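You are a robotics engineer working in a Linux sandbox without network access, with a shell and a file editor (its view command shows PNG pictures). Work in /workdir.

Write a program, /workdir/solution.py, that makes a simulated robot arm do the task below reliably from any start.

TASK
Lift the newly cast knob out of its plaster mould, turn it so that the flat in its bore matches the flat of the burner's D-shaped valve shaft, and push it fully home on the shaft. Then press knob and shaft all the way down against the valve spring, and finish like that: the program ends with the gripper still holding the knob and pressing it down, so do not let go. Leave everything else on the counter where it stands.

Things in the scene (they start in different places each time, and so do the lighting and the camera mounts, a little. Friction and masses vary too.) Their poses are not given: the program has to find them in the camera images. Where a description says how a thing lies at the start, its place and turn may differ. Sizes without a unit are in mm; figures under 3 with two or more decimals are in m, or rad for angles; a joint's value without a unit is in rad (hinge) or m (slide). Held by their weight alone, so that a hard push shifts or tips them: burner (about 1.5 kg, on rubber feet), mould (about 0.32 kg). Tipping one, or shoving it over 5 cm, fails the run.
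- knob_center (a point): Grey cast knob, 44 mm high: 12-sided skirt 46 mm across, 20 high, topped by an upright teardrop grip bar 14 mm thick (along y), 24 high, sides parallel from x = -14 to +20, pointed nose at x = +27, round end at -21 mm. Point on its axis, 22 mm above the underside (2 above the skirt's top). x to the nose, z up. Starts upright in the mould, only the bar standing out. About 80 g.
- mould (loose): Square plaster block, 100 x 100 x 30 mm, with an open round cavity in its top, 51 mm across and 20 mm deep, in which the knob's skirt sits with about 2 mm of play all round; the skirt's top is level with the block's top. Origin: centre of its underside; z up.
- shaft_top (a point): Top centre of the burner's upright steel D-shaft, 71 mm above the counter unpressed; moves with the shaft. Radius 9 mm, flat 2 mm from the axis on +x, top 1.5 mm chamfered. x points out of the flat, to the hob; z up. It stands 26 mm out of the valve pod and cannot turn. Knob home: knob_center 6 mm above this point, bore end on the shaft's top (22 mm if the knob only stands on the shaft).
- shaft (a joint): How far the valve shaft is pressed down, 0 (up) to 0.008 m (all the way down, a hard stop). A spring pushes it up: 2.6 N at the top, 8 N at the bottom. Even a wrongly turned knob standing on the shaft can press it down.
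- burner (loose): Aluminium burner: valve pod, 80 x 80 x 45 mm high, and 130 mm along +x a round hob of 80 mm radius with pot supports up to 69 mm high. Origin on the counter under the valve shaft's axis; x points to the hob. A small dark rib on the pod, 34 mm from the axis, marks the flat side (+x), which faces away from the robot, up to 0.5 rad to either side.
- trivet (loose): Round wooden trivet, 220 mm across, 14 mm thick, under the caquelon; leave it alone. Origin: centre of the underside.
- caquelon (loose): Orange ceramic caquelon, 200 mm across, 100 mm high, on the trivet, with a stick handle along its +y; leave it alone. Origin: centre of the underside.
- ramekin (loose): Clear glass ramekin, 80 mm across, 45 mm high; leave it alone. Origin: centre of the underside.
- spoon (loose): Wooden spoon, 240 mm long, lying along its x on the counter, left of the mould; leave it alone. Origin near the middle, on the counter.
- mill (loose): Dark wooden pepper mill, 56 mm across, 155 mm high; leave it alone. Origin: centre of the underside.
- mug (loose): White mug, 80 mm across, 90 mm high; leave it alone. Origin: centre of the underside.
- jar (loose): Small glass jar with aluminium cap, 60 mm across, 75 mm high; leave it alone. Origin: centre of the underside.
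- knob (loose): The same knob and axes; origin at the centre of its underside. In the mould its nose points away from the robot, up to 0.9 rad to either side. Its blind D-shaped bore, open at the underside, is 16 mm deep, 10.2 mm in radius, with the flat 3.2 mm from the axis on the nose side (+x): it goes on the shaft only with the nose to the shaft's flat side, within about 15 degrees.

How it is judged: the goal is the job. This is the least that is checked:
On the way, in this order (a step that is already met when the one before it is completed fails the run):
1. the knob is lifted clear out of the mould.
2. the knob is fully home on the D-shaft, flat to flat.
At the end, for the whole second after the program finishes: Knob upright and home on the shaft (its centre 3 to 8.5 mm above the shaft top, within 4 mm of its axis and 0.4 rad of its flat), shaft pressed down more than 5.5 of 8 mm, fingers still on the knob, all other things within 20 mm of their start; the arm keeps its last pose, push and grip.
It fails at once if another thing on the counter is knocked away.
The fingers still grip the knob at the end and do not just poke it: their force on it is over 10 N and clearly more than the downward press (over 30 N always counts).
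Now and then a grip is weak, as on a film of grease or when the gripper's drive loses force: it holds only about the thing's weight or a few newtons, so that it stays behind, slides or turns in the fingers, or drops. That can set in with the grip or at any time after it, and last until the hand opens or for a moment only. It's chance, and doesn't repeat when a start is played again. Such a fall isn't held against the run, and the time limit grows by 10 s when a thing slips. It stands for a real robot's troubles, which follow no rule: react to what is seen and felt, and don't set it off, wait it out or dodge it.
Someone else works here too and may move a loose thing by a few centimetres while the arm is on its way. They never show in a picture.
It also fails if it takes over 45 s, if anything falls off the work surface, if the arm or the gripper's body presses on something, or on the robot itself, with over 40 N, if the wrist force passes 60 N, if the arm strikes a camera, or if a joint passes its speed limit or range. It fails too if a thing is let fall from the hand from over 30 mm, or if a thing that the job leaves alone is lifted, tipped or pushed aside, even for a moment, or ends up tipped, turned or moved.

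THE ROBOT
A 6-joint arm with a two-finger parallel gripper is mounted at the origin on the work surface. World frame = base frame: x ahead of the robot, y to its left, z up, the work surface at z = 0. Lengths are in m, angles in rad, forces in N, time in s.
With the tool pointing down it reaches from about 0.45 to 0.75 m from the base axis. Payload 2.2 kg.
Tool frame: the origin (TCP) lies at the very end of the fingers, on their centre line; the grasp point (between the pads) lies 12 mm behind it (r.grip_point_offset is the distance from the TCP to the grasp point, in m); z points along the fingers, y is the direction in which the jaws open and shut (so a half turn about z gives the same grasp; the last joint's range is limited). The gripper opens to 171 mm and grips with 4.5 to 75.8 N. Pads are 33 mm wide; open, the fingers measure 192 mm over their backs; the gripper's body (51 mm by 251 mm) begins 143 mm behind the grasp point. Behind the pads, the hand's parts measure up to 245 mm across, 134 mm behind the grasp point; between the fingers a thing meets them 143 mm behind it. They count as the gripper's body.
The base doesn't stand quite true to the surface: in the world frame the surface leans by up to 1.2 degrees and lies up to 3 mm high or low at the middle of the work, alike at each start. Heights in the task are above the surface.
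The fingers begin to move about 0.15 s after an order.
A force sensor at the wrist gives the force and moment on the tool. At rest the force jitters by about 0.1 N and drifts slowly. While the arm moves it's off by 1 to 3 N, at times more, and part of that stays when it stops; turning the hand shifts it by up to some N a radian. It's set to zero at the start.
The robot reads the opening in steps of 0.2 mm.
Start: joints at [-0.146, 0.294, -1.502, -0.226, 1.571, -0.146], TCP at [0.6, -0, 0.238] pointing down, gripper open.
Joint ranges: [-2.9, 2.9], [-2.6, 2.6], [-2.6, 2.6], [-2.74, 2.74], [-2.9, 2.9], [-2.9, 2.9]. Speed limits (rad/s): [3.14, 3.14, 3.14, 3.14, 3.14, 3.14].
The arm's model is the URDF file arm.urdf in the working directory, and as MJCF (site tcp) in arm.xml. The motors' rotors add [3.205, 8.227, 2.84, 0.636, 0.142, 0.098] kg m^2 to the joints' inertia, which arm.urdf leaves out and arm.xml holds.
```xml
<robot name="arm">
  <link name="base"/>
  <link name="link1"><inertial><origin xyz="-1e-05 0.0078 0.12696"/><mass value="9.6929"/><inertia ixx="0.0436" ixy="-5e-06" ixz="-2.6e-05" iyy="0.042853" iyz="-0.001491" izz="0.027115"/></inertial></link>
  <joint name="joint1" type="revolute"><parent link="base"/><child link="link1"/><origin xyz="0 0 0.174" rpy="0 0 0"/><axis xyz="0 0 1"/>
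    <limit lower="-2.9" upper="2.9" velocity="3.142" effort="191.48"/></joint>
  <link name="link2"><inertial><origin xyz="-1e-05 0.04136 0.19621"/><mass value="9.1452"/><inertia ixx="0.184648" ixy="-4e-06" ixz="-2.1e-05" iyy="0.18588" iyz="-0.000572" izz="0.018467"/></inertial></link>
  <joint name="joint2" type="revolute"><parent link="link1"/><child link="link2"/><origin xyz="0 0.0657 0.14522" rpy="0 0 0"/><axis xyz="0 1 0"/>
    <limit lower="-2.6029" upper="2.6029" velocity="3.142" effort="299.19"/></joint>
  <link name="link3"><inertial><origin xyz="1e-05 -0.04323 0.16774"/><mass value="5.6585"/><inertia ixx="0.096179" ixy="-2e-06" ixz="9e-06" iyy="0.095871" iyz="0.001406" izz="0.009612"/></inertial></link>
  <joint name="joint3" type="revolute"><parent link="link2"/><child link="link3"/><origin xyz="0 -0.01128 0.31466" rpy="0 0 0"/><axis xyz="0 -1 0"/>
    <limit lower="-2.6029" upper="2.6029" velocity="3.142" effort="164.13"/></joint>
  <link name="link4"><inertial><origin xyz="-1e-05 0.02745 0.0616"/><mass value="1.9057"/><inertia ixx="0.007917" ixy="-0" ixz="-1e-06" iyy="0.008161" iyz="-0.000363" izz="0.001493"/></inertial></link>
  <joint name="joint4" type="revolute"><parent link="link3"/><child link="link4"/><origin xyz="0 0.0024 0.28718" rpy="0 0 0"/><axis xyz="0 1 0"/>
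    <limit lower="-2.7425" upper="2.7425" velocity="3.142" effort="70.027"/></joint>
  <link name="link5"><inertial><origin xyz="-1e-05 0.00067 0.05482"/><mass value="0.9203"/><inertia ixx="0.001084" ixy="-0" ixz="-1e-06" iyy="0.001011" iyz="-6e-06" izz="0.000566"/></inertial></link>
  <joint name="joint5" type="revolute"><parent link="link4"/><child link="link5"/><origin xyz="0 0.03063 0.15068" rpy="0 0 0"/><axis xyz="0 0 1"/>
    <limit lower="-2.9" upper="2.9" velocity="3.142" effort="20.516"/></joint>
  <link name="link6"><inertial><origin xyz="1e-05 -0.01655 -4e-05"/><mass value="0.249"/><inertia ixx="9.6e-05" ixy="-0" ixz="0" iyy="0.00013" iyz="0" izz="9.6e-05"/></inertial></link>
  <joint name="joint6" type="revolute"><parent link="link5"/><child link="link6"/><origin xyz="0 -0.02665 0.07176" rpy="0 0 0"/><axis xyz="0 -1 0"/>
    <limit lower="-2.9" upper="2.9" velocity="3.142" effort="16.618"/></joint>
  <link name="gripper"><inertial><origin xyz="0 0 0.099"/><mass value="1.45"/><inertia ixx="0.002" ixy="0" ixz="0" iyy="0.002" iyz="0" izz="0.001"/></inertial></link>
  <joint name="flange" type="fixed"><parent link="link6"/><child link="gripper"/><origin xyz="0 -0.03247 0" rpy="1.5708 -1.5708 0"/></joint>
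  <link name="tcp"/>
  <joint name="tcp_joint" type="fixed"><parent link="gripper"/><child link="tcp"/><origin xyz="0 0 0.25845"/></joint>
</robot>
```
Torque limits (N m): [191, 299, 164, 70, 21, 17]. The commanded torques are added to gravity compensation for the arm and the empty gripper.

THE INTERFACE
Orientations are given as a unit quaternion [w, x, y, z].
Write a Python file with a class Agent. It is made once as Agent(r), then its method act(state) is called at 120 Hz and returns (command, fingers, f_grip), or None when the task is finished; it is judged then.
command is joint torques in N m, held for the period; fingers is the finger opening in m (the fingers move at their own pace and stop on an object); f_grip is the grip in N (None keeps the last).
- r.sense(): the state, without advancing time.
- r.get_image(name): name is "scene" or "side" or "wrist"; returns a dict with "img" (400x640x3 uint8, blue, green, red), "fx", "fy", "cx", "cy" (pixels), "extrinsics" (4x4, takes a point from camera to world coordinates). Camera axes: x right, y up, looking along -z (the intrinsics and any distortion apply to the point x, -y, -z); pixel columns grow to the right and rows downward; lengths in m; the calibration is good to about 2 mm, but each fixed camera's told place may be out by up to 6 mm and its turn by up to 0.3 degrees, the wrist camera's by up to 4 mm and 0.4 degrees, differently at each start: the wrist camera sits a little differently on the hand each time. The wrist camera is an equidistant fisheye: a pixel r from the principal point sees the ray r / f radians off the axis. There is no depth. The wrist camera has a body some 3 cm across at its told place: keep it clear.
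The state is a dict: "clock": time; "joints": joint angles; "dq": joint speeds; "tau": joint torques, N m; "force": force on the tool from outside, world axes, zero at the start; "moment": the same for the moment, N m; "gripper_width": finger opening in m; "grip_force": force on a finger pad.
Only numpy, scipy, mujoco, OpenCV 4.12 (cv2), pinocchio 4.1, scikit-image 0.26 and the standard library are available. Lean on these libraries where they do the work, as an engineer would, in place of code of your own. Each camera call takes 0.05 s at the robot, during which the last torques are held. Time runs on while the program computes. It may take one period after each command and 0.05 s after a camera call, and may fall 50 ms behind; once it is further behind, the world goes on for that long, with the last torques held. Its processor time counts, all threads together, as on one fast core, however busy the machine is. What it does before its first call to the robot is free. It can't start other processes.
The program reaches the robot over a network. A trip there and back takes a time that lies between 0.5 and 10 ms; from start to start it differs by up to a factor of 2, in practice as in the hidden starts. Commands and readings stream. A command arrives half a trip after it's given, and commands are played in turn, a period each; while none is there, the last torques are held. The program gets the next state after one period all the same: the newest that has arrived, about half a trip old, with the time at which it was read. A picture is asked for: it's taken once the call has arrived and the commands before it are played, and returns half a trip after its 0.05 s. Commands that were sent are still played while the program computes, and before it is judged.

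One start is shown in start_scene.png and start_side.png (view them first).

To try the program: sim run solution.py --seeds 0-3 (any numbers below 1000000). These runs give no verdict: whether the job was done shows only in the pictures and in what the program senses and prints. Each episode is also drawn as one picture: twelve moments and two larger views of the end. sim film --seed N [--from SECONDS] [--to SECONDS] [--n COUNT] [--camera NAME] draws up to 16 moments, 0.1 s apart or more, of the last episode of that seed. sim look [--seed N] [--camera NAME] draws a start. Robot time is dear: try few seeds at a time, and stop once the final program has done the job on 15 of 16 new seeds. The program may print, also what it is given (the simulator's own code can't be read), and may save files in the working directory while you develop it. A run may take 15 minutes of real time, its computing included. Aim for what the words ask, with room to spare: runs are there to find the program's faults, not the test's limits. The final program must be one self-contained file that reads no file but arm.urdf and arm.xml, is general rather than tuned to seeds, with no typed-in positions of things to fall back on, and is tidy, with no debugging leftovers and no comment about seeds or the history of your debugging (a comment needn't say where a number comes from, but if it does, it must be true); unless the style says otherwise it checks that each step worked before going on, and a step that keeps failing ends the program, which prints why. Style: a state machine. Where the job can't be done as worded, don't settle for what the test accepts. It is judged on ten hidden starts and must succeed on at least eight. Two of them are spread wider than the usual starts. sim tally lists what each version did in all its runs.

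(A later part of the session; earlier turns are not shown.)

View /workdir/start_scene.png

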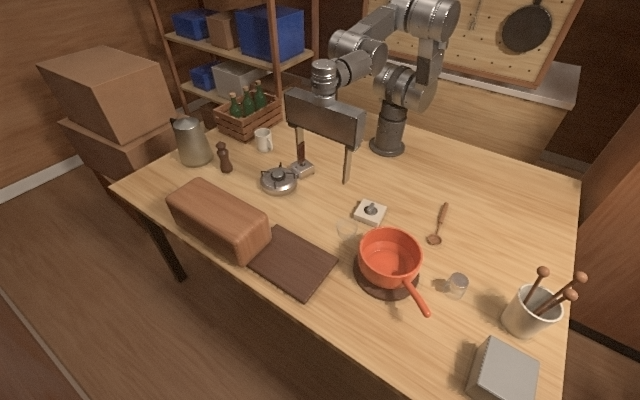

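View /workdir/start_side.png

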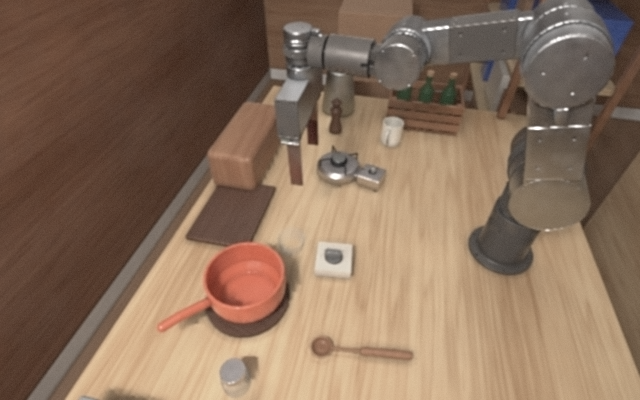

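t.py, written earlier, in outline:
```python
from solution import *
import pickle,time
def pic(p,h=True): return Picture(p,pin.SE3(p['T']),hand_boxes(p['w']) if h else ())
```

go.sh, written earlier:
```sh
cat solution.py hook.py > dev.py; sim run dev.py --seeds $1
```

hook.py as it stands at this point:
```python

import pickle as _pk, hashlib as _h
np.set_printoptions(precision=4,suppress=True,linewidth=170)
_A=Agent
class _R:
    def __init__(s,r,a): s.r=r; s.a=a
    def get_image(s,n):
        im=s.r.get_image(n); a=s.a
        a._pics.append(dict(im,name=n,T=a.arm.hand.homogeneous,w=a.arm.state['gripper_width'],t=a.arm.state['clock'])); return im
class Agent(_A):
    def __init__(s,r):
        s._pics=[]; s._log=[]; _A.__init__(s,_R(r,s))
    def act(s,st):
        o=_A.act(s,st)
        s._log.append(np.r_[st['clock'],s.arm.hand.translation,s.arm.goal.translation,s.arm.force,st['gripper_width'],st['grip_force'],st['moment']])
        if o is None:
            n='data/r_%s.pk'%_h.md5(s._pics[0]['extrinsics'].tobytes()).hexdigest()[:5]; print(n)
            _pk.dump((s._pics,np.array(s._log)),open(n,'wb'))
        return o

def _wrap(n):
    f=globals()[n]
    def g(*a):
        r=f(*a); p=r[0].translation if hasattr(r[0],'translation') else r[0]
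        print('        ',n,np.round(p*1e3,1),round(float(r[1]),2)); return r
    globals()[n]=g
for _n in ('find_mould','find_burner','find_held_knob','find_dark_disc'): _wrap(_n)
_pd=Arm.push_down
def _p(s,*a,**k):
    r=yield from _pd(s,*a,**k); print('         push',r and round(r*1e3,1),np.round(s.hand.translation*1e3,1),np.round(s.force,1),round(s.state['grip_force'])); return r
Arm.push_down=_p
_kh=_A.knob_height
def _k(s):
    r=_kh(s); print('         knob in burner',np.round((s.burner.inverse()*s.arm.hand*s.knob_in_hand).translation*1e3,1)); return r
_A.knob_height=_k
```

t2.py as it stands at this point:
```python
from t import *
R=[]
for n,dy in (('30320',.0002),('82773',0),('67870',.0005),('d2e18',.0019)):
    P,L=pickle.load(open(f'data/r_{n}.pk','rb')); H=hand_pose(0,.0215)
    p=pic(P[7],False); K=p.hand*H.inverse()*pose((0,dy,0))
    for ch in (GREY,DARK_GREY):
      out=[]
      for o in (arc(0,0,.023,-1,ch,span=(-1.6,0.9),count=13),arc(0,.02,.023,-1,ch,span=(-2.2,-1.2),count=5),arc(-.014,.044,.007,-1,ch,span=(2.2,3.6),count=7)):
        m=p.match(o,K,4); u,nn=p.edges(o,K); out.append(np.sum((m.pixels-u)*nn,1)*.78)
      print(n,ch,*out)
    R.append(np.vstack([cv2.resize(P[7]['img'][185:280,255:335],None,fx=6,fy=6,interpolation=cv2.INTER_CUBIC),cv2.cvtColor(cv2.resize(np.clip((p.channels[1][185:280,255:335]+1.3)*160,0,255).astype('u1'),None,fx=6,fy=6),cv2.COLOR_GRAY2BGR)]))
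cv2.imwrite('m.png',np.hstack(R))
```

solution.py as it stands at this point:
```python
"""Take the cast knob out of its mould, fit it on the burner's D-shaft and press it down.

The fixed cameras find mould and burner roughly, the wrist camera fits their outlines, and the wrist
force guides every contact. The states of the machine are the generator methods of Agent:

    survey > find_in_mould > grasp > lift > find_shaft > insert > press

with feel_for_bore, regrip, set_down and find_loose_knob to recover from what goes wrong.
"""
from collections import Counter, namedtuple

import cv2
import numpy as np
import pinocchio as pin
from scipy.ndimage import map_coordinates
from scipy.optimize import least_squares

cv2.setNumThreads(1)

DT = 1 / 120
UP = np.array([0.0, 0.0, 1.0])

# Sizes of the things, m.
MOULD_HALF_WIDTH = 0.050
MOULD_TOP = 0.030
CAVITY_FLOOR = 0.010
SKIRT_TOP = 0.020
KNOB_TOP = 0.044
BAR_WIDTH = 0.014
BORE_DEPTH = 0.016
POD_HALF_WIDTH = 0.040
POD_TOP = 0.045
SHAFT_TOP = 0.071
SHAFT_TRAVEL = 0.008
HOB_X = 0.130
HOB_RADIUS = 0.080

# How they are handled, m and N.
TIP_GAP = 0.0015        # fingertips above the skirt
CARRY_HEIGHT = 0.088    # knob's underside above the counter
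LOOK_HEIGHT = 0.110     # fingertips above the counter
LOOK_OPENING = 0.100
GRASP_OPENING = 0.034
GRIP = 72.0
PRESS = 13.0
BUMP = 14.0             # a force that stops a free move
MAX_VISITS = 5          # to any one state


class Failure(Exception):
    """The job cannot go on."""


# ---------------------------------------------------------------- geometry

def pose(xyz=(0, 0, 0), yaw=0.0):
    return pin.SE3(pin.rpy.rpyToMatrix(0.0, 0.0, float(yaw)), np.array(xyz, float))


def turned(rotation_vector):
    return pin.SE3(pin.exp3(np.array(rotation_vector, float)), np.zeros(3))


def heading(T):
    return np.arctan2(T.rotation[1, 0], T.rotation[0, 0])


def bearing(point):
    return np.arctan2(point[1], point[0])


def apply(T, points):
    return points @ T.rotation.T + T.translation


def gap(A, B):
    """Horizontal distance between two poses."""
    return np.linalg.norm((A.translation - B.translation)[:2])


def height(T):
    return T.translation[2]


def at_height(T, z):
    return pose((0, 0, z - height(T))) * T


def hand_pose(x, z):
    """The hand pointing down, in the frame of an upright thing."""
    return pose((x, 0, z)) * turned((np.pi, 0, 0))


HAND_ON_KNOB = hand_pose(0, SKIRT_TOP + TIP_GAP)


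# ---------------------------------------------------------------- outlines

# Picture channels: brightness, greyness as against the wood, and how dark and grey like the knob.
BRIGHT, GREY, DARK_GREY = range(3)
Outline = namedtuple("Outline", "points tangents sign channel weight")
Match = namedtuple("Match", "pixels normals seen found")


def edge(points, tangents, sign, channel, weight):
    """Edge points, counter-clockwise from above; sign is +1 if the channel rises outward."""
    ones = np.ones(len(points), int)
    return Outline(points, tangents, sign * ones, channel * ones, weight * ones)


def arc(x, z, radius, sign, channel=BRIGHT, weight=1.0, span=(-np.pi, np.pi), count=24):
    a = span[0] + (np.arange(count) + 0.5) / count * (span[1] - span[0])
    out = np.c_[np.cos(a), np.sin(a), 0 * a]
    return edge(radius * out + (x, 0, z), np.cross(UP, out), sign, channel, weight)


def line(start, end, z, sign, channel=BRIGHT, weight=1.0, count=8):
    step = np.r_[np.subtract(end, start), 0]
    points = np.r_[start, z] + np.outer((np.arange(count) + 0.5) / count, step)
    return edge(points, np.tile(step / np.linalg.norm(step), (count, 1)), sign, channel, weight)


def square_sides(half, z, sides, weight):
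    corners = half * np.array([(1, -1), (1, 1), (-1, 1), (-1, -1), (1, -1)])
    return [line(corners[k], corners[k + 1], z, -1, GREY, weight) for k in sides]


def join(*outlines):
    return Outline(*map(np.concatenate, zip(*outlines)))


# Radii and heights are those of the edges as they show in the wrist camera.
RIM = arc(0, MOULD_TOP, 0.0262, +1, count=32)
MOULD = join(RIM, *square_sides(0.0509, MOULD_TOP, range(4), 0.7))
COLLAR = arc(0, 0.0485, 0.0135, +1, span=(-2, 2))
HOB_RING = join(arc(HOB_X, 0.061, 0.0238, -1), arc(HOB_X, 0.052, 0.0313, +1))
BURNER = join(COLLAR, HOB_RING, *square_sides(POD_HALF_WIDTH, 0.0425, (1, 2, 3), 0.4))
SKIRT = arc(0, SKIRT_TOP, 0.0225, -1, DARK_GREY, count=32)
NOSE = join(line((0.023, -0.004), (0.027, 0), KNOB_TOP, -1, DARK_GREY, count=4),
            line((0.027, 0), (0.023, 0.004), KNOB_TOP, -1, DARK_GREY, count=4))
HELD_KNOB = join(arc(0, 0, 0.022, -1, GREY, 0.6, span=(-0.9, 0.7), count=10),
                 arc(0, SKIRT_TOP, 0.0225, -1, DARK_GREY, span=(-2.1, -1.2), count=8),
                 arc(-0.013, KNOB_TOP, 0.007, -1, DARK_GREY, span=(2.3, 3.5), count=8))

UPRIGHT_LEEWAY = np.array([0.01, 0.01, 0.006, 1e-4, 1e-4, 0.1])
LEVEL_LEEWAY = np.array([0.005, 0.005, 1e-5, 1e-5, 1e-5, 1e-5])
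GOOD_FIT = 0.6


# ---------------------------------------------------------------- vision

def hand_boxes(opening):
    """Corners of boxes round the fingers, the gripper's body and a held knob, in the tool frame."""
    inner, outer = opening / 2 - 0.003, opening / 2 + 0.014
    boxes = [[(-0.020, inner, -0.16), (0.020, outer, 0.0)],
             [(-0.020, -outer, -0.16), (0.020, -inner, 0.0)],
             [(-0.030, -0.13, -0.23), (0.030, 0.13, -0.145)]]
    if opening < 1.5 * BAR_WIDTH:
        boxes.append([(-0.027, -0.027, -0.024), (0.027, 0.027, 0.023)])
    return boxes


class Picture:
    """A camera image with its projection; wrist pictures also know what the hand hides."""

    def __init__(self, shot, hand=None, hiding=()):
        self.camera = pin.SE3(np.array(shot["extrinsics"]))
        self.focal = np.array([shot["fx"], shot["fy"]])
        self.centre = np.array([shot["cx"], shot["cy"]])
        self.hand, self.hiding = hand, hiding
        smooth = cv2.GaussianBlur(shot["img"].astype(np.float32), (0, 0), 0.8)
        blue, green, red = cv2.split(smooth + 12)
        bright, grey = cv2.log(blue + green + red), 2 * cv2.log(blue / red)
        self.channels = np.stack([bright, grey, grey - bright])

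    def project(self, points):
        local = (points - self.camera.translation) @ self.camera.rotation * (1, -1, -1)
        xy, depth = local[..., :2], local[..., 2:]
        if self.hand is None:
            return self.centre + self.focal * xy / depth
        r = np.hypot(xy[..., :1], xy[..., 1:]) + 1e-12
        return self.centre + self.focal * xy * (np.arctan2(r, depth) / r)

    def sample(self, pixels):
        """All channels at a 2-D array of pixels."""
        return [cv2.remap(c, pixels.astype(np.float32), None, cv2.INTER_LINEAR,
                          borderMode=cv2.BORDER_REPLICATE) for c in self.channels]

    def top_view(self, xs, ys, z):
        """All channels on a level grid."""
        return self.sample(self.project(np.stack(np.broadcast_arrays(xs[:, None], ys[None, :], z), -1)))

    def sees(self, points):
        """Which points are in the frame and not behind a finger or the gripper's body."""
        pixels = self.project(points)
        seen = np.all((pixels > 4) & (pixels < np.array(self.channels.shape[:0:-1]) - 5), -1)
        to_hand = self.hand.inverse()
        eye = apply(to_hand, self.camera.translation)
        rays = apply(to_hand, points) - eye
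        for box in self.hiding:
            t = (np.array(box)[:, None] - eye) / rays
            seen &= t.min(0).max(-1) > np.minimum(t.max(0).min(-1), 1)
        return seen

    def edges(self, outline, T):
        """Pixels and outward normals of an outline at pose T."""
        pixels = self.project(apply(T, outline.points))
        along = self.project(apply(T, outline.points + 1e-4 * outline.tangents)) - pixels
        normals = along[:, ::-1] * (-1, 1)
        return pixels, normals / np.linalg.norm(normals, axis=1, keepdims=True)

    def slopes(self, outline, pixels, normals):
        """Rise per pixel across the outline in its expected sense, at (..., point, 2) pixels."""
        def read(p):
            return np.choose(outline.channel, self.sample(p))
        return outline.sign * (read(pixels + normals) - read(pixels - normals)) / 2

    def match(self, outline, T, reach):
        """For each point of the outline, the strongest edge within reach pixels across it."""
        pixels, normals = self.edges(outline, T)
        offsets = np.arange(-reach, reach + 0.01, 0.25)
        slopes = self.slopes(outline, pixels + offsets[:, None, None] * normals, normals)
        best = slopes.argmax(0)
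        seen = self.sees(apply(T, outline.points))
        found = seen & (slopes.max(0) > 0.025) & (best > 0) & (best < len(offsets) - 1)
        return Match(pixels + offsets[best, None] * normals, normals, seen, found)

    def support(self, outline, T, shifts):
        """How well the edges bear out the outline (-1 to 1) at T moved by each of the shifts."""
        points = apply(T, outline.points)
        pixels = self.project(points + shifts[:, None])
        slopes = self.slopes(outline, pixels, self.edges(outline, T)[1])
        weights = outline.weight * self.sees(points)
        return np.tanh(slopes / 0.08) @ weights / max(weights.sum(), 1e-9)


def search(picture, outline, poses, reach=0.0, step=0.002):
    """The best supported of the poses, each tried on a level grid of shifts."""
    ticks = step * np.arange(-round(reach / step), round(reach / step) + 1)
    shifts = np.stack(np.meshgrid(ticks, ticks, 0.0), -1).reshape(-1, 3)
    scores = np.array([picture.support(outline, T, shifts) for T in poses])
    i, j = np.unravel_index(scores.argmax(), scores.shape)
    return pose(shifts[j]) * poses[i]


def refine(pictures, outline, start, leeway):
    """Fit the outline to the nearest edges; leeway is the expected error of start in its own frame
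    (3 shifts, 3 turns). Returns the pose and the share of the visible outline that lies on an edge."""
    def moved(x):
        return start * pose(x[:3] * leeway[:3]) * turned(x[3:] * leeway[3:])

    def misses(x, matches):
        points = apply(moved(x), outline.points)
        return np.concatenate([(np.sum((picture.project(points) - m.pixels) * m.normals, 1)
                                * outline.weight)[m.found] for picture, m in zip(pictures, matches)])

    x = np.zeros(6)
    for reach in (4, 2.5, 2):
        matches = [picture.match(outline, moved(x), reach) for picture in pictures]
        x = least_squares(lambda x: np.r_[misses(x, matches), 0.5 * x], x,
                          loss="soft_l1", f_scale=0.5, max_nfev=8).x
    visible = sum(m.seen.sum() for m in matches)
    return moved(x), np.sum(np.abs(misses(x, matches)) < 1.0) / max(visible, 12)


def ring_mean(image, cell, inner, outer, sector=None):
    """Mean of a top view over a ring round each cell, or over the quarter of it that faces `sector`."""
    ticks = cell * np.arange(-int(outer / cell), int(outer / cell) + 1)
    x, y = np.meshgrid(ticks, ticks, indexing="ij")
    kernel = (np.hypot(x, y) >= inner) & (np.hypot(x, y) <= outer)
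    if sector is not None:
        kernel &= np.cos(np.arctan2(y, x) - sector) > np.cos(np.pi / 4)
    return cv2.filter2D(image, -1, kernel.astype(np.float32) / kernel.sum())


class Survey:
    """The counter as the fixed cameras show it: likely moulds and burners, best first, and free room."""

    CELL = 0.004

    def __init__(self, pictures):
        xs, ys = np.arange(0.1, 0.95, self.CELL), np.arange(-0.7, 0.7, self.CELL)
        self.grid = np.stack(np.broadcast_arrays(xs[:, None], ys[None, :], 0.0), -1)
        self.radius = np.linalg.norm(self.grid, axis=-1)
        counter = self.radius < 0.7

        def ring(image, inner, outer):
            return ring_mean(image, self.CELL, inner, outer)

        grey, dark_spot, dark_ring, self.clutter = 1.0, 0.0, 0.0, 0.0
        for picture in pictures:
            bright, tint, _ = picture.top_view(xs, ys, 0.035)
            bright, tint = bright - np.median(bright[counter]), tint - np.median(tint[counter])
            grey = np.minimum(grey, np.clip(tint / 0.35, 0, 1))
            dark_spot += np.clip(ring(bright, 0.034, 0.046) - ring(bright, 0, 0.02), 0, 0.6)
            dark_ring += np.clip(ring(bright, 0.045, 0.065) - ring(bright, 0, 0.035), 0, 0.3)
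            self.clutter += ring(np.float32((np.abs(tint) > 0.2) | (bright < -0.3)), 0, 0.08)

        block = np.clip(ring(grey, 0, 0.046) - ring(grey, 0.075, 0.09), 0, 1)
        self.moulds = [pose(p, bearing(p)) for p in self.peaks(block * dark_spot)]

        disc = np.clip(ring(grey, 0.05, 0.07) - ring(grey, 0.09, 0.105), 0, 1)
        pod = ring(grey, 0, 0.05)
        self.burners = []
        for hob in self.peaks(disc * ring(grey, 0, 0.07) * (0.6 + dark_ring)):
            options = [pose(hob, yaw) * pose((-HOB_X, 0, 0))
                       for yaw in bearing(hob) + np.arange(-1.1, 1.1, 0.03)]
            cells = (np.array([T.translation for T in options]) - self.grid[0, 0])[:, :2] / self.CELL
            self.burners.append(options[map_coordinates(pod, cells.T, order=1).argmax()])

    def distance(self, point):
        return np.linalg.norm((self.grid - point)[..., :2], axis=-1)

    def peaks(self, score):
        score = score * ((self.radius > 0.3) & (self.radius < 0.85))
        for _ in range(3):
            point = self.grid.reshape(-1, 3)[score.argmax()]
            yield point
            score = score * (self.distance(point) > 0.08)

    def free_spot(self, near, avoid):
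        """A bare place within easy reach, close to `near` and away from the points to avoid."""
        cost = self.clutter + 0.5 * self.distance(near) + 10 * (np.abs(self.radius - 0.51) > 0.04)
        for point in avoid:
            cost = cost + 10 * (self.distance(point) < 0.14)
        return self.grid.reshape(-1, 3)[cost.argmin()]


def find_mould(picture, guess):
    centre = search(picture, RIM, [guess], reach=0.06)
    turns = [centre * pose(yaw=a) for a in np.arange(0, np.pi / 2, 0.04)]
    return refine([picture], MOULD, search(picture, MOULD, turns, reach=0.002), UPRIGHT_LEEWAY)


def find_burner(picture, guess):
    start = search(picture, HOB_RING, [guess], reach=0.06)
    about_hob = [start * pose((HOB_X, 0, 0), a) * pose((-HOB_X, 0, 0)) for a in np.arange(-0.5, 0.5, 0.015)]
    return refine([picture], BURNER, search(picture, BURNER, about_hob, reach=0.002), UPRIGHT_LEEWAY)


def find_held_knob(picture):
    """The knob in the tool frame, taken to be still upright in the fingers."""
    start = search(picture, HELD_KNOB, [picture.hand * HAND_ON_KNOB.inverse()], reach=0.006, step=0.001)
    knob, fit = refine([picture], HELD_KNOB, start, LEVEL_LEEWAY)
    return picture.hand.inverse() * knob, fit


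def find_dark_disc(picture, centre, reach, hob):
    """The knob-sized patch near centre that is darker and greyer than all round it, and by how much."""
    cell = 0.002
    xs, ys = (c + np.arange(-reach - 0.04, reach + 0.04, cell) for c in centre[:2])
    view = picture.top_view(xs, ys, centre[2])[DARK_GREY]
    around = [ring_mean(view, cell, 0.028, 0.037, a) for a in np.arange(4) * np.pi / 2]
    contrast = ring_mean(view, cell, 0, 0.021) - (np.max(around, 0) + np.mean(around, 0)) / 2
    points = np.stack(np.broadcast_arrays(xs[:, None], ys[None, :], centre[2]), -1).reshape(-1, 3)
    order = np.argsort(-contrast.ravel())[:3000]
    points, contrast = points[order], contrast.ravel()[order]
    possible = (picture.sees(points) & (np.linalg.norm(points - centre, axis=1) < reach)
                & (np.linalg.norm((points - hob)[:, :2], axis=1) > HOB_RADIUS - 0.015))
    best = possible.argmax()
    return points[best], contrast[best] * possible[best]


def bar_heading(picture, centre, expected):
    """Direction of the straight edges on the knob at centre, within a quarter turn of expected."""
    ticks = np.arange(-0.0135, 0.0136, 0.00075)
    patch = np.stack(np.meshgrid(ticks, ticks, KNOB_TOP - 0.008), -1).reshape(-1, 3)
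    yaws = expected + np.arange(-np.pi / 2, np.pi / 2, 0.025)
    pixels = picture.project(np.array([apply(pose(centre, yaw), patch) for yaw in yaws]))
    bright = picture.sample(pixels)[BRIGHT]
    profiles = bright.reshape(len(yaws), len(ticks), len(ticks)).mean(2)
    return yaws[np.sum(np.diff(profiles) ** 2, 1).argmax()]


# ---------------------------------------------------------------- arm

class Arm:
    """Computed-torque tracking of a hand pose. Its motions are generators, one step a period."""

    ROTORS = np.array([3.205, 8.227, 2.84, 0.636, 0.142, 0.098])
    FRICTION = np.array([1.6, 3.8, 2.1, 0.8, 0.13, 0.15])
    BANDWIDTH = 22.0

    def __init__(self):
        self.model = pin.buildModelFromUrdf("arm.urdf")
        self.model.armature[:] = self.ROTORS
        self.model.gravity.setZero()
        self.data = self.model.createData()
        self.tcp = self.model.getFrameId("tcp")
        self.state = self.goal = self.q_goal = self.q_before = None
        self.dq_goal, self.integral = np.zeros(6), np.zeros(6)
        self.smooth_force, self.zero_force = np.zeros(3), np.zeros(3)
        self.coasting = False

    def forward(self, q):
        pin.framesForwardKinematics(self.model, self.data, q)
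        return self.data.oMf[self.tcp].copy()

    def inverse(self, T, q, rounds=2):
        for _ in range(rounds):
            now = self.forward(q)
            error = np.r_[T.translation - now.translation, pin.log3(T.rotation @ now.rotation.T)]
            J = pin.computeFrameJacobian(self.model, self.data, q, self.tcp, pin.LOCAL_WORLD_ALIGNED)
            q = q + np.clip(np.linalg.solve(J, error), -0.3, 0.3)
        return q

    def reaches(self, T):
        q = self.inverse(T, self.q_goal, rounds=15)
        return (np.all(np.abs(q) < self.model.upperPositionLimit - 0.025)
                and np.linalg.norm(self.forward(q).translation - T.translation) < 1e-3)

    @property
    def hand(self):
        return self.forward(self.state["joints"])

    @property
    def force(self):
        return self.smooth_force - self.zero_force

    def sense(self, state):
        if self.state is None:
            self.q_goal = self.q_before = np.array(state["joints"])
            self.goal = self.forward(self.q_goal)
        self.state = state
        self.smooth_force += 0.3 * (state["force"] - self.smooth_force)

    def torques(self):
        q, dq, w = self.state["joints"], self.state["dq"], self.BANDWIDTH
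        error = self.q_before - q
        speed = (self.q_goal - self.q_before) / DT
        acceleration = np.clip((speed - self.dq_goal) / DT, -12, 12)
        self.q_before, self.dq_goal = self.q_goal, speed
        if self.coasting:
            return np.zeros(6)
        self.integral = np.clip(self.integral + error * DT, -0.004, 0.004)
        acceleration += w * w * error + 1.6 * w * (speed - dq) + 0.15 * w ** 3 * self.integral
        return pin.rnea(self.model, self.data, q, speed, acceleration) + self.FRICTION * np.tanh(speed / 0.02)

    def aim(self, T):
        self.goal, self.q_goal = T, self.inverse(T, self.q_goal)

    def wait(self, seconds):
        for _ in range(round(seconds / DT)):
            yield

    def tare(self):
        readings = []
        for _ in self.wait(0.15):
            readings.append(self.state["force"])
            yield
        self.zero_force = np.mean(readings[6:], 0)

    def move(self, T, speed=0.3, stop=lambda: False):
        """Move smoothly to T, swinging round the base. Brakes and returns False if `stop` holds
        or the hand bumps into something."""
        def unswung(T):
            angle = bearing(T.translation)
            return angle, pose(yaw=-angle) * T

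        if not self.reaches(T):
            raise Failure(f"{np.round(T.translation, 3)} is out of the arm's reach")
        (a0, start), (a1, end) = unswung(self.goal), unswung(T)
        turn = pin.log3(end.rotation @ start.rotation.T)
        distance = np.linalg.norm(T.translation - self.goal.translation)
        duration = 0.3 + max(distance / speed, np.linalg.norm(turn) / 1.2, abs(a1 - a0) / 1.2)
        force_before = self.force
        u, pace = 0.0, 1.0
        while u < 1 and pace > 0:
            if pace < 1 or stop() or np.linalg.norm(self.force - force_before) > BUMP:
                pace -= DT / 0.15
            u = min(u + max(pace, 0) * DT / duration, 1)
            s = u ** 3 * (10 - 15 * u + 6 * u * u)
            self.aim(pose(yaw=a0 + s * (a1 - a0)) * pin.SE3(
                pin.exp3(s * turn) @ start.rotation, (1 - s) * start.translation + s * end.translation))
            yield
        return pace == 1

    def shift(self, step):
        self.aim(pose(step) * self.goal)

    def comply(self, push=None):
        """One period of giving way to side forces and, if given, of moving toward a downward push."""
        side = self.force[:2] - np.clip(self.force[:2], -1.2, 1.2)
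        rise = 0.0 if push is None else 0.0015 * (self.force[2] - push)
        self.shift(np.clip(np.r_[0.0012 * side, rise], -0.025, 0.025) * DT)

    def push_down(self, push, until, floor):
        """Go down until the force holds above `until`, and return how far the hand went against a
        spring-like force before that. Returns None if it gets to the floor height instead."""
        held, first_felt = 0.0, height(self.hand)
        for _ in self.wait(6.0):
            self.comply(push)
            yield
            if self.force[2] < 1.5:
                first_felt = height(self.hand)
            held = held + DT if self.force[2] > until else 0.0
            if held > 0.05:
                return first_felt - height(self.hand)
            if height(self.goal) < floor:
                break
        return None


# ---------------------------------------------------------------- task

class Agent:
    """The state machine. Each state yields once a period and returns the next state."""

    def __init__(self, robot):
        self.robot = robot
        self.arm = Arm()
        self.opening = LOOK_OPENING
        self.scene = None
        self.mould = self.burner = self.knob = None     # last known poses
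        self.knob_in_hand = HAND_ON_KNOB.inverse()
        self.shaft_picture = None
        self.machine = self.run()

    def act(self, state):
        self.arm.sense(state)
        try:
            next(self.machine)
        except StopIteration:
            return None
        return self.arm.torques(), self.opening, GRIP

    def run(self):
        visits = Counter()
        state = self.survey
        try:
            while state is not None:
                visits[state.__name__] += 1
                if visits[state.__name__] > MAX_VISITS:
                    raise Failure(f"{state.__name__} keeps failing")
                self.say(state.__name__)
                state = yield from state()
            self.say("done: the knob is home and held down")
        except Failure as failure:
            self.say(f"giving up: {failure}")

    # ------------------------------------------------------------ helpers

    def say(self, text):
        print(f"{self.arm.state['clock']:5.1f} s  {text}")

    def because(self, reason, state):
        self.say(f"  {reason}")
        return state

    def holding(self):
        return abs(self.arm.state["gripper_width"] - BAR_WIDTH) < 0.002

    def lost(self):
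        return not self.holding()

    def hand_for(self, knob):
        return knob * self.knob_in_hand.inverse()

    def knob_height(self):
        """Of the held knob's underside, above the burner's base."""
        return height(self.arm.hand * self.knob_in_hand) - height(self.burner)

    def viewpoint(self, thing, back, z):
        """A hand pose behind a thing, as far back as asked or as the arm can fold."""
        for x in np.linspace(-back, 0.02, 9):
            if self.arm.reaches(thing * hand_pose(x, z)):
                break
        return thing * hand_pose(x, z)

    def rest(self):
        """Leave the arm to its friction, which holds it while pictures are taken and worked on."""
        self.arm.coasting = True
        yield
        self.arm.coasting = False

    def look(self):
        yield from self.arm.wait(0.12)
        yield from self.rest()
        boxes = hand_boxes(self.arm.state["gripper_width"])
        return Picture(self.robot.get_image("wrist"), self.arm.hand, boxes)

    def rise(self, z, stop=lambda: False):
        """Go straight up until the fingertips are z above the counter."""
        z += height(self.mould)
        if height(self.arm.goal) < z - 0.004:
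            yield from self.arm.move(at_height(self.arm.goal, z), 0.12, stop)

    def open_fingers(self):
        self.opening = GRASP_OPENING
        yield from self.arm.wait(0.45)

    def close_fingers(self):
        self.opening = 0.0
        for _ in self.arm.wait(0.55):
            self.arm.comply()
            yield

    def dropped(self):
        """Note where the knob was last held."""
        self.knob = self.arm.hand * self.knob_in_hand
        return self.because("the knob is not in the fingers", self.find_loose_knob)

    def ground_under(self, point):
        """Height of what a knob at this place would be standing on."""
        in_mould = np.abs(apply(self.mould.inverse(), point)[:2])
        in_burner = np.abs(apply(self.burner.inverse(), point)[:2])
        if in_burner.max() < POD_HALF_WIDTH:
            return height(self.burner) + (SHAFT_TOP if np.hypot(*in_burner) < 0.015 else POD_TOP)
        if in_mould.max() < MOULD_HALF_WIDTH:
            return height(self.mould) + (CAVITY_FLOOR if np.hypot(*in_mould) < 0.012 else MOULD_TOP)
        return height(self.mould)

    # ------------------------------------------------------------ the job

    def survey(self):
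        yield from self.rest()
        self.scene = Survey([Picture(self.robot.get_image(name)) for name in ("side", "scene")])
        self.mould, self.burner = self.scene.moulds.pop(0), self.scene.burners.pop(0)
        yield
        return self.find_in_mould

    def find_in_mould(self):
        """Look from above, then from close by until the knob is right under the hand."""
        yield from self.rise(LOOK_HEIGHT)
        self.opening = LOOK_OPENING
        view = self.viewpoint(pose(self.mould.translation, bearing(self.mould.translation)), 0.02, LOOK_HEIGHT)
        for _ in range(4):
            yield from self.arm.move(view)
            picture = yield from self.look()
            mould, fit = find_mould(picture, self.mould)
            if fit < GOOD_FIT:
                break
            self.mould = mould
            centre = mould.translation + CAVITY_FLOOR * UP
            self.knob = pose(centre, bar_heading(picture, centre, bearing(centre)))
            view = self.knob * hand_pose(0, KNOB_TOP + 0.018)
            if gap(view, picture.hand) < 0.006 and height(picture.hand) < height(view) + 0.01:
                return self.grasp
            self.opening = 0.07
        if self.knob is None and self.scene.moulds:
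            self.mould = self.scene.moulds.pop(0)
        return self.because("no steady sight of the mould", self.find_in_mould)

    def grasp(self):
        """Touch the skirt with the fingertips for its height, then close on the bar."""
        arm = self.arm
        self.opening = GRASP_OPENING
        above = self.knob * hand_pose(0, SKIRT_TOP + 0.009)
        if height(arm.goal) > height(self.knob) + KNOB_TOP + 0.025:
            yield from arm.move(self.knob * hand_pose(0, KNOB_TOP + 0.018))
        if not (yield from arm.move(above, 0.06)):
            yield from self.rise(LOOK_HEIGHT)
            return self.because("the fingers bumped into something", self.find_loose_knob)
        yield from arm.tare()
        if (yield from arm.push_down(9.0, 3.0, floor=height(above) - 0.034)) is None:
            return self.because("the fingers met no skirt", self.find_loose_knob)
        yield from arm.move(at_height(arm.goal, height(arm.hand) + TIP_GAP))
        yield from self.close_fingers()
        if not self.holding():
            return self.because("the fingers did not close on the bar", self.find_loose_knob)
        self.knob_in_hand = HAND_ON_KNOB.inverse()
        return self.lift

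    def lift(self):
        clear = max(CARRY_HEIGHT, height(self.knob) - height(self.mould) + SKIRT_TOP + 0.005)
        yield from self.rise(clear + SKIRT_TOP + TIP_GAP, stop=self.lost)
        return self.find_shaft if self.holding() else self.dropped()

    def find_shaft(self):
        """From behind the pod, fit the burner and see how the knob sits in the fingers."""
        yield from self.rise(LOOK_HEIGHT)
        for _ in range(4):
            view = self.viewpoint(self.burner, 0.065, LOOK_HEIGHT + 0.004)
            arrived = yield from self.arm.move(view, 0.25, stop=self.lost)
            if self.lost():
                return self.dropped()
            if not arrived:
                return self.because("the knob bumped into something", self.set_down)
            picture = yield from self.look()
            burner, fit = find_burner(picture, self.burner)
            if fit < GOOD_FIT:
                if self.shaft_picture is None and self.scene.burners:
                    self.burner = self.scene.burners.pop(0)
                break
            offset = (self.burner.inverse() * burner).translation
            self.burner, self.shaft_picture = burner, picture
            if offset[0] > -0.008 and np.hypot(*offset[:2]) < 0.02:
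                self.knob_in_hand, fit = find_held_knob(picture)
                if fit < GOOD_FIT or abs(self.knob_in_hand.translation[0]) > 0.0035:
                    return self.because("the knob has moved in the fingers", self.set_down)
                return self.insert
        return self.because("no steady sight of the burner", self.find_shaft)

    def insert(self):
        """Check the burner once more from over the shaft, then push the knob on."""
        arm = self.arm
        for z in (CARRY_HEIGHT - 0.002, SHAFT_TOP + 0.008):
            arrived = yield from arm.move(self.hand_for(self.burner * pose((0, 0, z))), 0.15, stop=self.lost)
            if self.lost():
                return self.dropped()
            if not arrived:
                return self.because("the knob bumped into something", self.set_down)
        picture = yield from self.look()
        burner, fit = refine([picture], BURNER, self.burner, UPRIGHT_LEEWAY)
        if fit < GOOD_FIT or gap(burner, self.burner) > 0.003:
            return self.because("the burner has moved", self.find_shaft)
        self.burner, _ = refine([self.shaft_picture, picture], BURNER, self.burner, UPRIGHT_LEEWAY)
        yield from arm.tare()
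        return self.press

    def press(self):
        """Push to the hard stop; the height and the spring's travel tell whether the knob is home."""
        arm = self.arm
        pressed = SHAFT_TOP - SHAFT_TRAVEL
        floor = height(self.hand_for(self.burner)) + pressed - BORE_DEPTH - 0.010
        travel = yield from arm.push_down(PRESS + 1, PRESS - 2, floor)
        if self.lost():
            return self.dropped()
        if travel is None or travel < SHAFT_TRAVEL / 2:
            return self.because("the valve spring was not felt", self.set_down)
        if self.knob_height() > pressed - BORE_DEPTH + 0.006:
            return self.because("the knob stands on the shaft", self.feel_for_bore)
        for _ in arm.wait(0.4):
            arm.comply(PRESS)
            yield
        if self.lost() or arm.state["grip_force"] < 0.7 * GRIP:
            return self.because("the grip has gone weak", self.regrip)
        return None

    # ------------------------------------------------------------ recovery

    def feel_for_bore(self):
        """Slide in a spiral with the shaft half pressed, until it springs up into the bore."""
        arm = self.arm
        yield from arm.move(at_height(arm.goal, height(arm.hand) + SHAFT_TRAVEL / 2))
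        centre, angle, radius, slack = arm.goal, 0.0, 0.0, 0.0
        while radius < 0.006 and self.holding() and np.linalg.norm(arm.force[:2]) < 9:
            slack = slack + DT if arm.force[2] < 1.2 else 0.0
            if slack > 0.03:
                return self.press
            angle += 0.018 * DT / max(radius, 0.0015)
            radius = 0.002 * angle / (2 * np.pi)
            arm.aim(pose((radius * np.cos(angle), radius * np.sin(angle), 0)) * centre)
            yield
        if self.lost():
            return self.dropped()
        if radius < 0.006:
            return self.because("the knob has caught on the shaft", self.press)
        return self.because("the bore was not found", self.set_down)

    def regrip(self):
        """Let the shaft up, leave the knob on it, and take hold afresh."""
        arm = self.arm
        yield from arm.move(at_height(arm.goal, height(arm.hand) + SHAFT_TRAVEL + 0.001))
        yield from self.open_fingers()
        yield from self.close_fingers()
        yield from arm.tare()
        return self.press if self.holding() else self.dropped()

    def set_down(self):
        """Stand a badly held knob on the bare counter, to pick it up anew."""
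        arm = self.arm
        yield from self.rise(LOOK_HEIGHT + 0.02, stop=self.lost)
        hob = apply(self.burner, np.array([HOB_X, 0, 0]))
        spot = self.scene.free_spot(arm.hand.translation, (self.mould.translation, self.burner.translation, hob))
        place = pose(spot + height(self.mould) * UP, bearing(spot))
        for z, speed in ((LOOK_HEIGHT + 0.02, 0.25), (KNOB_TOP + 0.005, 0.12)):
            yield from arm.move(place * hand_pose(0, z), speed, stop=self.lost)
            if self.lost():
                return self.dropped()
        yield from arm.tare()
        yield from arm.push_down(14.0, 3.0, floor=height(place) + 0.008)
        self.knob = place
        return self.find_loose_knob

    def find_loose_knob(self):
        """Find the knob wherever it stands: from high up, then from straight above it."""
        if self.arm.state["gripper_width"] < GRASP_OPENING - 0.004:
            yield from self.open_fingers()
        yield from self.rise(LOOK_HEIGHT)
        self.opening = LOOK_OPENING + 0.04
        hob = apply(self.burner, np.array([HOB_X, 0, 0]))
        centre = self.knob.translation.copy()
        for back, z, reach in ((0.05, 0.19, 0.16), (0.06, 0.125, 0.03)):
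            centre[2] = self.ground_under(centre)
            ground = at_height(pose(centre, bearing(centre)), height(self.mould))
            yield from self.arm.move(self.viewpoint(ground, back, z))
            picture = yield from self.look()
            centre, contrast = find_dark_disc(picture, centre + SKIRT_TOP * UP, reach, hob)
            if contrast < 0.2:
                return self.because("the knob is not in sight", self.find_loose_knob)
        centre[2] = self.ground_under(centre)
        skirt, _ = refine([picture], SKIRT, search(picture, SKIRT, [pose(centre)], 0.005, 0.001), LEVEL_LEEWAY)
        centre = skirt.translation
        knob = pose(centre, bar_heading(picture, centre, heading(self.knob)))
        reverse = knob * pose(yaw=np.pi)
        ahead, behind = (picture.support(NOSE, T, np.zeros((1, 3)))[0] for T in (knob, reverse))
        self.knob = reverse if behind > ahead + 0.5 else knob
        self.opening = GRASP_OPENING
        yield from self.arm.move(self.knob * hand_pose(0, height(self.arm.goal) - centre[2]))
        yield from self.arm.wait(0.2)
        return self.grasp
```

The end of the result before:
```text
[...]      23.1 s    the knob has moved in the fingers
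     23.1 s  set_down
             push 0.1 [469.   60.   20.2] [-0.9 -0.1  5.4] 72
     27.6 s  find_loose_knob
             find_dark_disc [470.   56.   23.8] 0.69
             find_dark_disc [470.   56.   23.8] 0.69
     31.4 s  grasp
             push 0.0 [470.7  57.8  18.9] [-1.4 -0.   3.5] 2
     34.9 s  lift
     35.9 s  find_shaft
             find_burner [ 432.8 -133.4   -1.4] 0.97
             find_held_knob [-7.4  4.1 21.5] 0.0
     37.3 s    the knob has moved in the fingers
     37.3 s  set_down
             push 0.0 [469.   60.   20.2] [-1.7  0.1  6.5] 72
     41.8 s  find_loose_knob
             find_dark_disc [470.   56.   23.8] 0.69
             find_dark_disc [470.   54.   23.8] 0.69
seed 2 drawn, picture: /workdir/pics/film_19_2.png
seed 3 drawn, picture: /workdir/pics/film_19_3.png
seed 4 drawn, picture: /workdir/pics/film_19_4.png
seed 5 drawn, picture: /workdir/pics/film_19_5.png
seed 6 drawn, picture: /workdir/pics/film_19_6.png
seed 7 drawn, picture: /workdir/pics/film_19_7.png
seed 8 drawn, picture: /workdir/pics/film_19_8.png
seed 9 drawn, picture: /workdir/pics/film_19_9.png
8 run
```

```bash
cd /workdir; python3 - <<'E'
s=open('solution.py').read()
def rep(a,b):
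    global s
    assert a in s,a
    s=s.replace(a,b)
def between(a,b,t):
    global s
    i=s.index(a); j=s.index(b,i) if b else len(s); s=s[:i]+t+s[j:]
rep("from collections import","import copy\nfrom collections import")
rep('''still upright in the fingers."""
''','''still upright in the fingers."""
    picture = copy.copy(picture)
    picture.hiding = ()     # this outline holds only the parts that show past the fingers
''')
between("COLLAR = ","SKIRT = ",'''POD = join(arc(0, 0.0485, 0.0135, +1, span=(-2, 2)), *square_sides(POD_HALF_WIDTH, 0.0425, (1, 2, 3), 0.4))
BURNER = join(POD, arc(HOB_X, 0.061, 0.0238, -1), arc(HOB_X, 0.052, 0.0313, +1))
''')
between("    start = search(picture, HOB_RING","\n\n\n",'''    pod = search(picture, POD, [guess], reach=0.06)
    turns = [pod * pose(yaw=a) for a in np.arange(-0.6, 0.6, 0.015)]
    return refine([picture], BURNER, search(picture, BURNER, turns, reach=0.002), UPRIGHT_LEEWAY)''')
rep('''                self.knob_in_hand, fit = find_held_knob(picture)
                if fit < GOOD_FIT or abs(self.knob_in_hand.translation[0]) > 0.0035:
                    return self.because("the knob has moved in the fingers", self.set_down)
                return self.insert
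''','''                knob_in_hand, fit = find_held_knob(picture)
                if fit >= GOOD_FIT and abs(knob_in_hand.translation[0]) < 0.0035:
                    self.knob_in_hand = knob_in_hand
                elif not self.visits["set_down"]:
                    return self.because("the knob has moved in the fingers", self.set_down)
                else:
                    self.say("  the knob's seat is still unclear; going on by feel")
                return self.insert
''')
rep("        visits = Counter()\n","")
rep("visits[state.__name__] += 1","self.visits[state.__name__] += 1")
rep("if visits[state","if self.visits[state")
rep("        self.machine = self.run()","        self.visits = Counter()\n        self.machine = self.run()")
rep('''        for back, z, reach in ((0.05, 0.19, 0.16), (0.06, 0.125, 0.03)):
''','''        looks = [(0.05, 0.19, 0.16), (0.06, 0.115, 0.03)]
        for back, z, reach in looks[1:] if nearby else looks:
''')
rep('''    def find_loose_knob(self):
        """Find the knob wherever it stands: from high up, then from straight above it."""
''','''    def find_placed_knob(self):
        return (yield from self.find_loose_knob(nearby=True))

    def find_loose_knob(self, nearby=False):
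        """Find the knob wherever it stands: from high up, then from straight above it."""
''')
rep('''        self.knob = place
        return self.find_loose_knob''','''        self.knob = place
        return self.find_placed_knob''')
rep("with feel_for_bore, regrip, set_down and find_loose_knob to recover from what goes wrong.","with feel_for_bore, regrip, set_down, find_placed_knob and find_loose_knob to recover from mishaps.")
rep("self.opening = LOOK_OPENING + 0.04","self.opening = LOOK_OPENING")
rep("z), 0.12, stop)","z), 0.15, stop)")
open('solution.py','w').write(s)
h=open('hook.py').read()
h=h.replace("if o is None:","if st['clock']>44: o=None\n        if o is None:")
open('hook.py','w').write(h)
E
python3 - <<'E'
from t import *
for n in ('30320','d2e18','82773','67870'):
    P,L=pickle.load(open(f'data/r_{n}.pk','rb'))
    b=Survey([Picture(p) for p in P[:2]]).burners[0]
    t=time.time();b,q=find_burner(pic(P[7]),b);t=time.time()-t; k,q2=find_held_knob(pic(P[7])); print(b.translation*1e3,q,t,k.translation*1e3,q2)
E
sh go.sh 2-4
```

```text
[ 408.2 -188.7   -5.2] 0.9285714285714286 0.06674551963806152 [-0.3  0.2 21.5] 0.7692307692307693
[ 472.4 -120.6   -1.7] 0.8607594936708861 0.05974578857421875 [-0.9 -2.6 21.5] 0.5384615384615384
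[ 448.4 -255.3   -9.8] 0.8840579710144928 0.06404614448547363 [ 0.2  0.2 21.5] 0.9615384615384616
[ 421.6 -246.2   -3.1] 0.9 0.05788111686706543 [ 0.6 -0.6 21.5] 0.6538461538461539
seed 2: ran (13.84 s)
  peaks (forces smoothed over 0.04 s; joint_speed as a share of its limit): {'wrist_N': 35.3, 'joint_speed': 0.55}; upsets: ['burner was moved 19 mm at 7.4 s']
  printed:
      0.0 s  survey
      0.1 s  find_in_mould
             find_mould [452.  208.8  -0.8] 0.92
             find_mould [451.2 211.6  -1.5] 0.8
      2.9 s  grasp
             push 0.0 [451.6 211.7  30.9] [-2.2 -0.8  4.5] 3
      5.4 s  lift
      6.2 s  find_shaft
             find_burner [ 448.7 -255.4  -12.7] 0.94
             find_burner [ 448.5 -254.9   -8.6] 0.85
             find_held_knob [ 0.2  0.1 21.5] 0.92
      8.9 s  insert
     10.4 s  press
             push 8.0 [ 449.3 -255.2   63.2] [-1.7  1.7 12.7] 72
             knob in burner [ 1.1  0.1 48.2]
     12.5 s  done: the knob is home and held down
    data/r_82773.pk
seed 3: ran (15.25 s)
  peaks (forces smoothed over 0.04 s; joint_speed as a share of its limit): {'wrist_N': 34.1, 'joint_speed': 0.54}; upsets: ['burner was moved 25 mm at 8.2 s']
  printed:
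      0.0 s  survey
      0.1 s  find_in_mould
             find_mould [311.9 318.9   1.9] 0.95
             find_mould [312.8 318.4   2.6] 0.83
      3.3 s  grasp
             push 0.1 [313.1 318.6  32.1] [-1.6 -1.9  4.6] 3
      6.0 s  lift
      6.8 s  find_shaft
             find_burner [ 421.6 -245.8   -4.9] 0.87
             find_burner [ 421.8 -245.8   -5.8] 0.93
             find_held_knob [ 0.4 -0.8 21.5] 0.96
     10.3 s  insert
     11.7 s  press
             push 7.9 [ 422.1 -247.1   63.3] [-2.1  2.1 12.5] 72
             knob in burner [ 0.8 -0.4 44.8]
     13.9 s  done: the knob is home and held down
    data/r_67870.pk
seed 4: ran (13.26 s)
  peaks (forces smoothed over 0.04 s; joint_speed as a share of its limit): {'wrist_N': 34.16, 'joint_speed': 0.49}
  printed:
      0.0 s  survey
      0.1 s  find_in_mould
             find_mould [560.7 319.   -1.2] 0.97
             find_mould [561.1 317.8  -0.6] 0.83
      2.8 s  grasp
             push 0.0 [561.6 318.   32.5] [-2.3 -1.8  6. ] 3
      5.2 s  lift
      6.0 s  find_shaft
             find_burner [ 496.4 -175.3   -9.2] 0.89
             find_held_knob [ 2.4 -0.5 21.5] 0.73
      8.4 s  insert
      9.9 s  press
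             push 7.6 [ 494.7 -175.1   64.2] [-2.6  1.9 13.2] 72
             knob in burner [ 1.   0.  50.7]
     12.0 s  done: the knob is home and held down
    data/r_a9301.pk
seed 2 drawn, picture: /workdir/pics/film_22_2.png
seed 3 drawn, picture: /workdir/pics/film_22_3.png
seed 4 drawn, picture: /workdir/pics/film_22_4.png
3 run
```

```bash
cd /workdir; cat solution.py hook.py > dev.py; cat >> dev.py <<'E'
_B=Agent
class Agent(_B):
    n=0
    def act(s,st):
        a=s.arm
        J=pin.computeFrameJacobian(a.model,a.data,st['joints'],a.tcp,pin.LOCAL_WORLD_ALIGNED)
        if s.n==0:
            o=_B.act(s,st)
            if o is not None: s.last=o; return o
            print('last cmd as wrench',np.linalg.solve(J.T,s.last[0]))
        s.n+=1; a.sense(st)
        if s.n%15==0: print(a.force,a.hand.translation*1e3)
        if s.n>120: return None
        u=min(s.n/30,1)
        return (1-u)*s.last[0]+u*J.T@np.array([0,0,-12,0,0,0]),0.0,GRIP
E
sim run dev.py --seeds 4 | grep -v find_
python3 - <<'E'
from t import *
R=[]
for n in ('a9301','82773','67870'):
    P,L=pickle.load(open(f'data/r_{n}.pk','rb')); p=P[-2]
    k,q=find_held_knob(pic(p)); R.append(np.vstack([draw(p,HELD_KNOB,pic(p).hand*k,(185,285,245,345),5),draw(P[3],RIM,find_mould(pic(P[3]),Survey([Picture(x) for x in P[:2]]).moulds[0])[0],(150,250,250,350),5)]))
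cv2.imwrite('m.png',np.hstack(R))
E
```

View /workdir/m.png

```text
seed 4: ran (14.26 s)
  peaks (forces smoothed over 0.04 s; joint_speed as a share of its limit): {'wrist_N': 32.98, 'joint_speed': 0.49}
  printed:
      0.0 s  survey
      2.8 s  grasp
             push 0.0 [561.6 318.   32.5] [-2.3 -1.8  6. ] 3
      5.2 s  lift
      8.4 s  insert
      9.9 s  press
             push 7.6 [ 494.7 -175.1   64.2] [-2.6  1.9 13.2] 72
             knob in burner [ 1.   0.  50.7]
     12.0 s  done: the knob is home and held down
    data/r_a9301.pk
    last cmd as wrench [ -0.8735   3.3349 -15.7998  -1.1422  -0.5977  -0.1726]
    [-0.2735  0.837  13.5543] [ 494.6496 -175.1121   64.2413]
    [-0.2433  0.7964 13.5813] [ 494.6275 -175.1012   64.2217]
    [-0.2613  0.819  13.5561] [ 494.6376 -175.0929   64.2277]
    [-0.2879  0.8231 13.5578] [ 494.6334 -175.1107   64.2322]
    [-0.2006  0.8346 13.5967] [ 494.6446 -175.1059   64.2344]
    [-0.2451  0.8138 13.6034] [ 494.6425 -175.0994   64.2272]
    [-0.2138  0.8444 13.603 ] [ 494.6359 -175.1155   64.232 ]
    [-0.2986  0.8212 13.5616] [ 494.628  -175.0877   64.2168]
seed 4 drawn, picture: /workdir/pics/film_23_4.png
1 run
```

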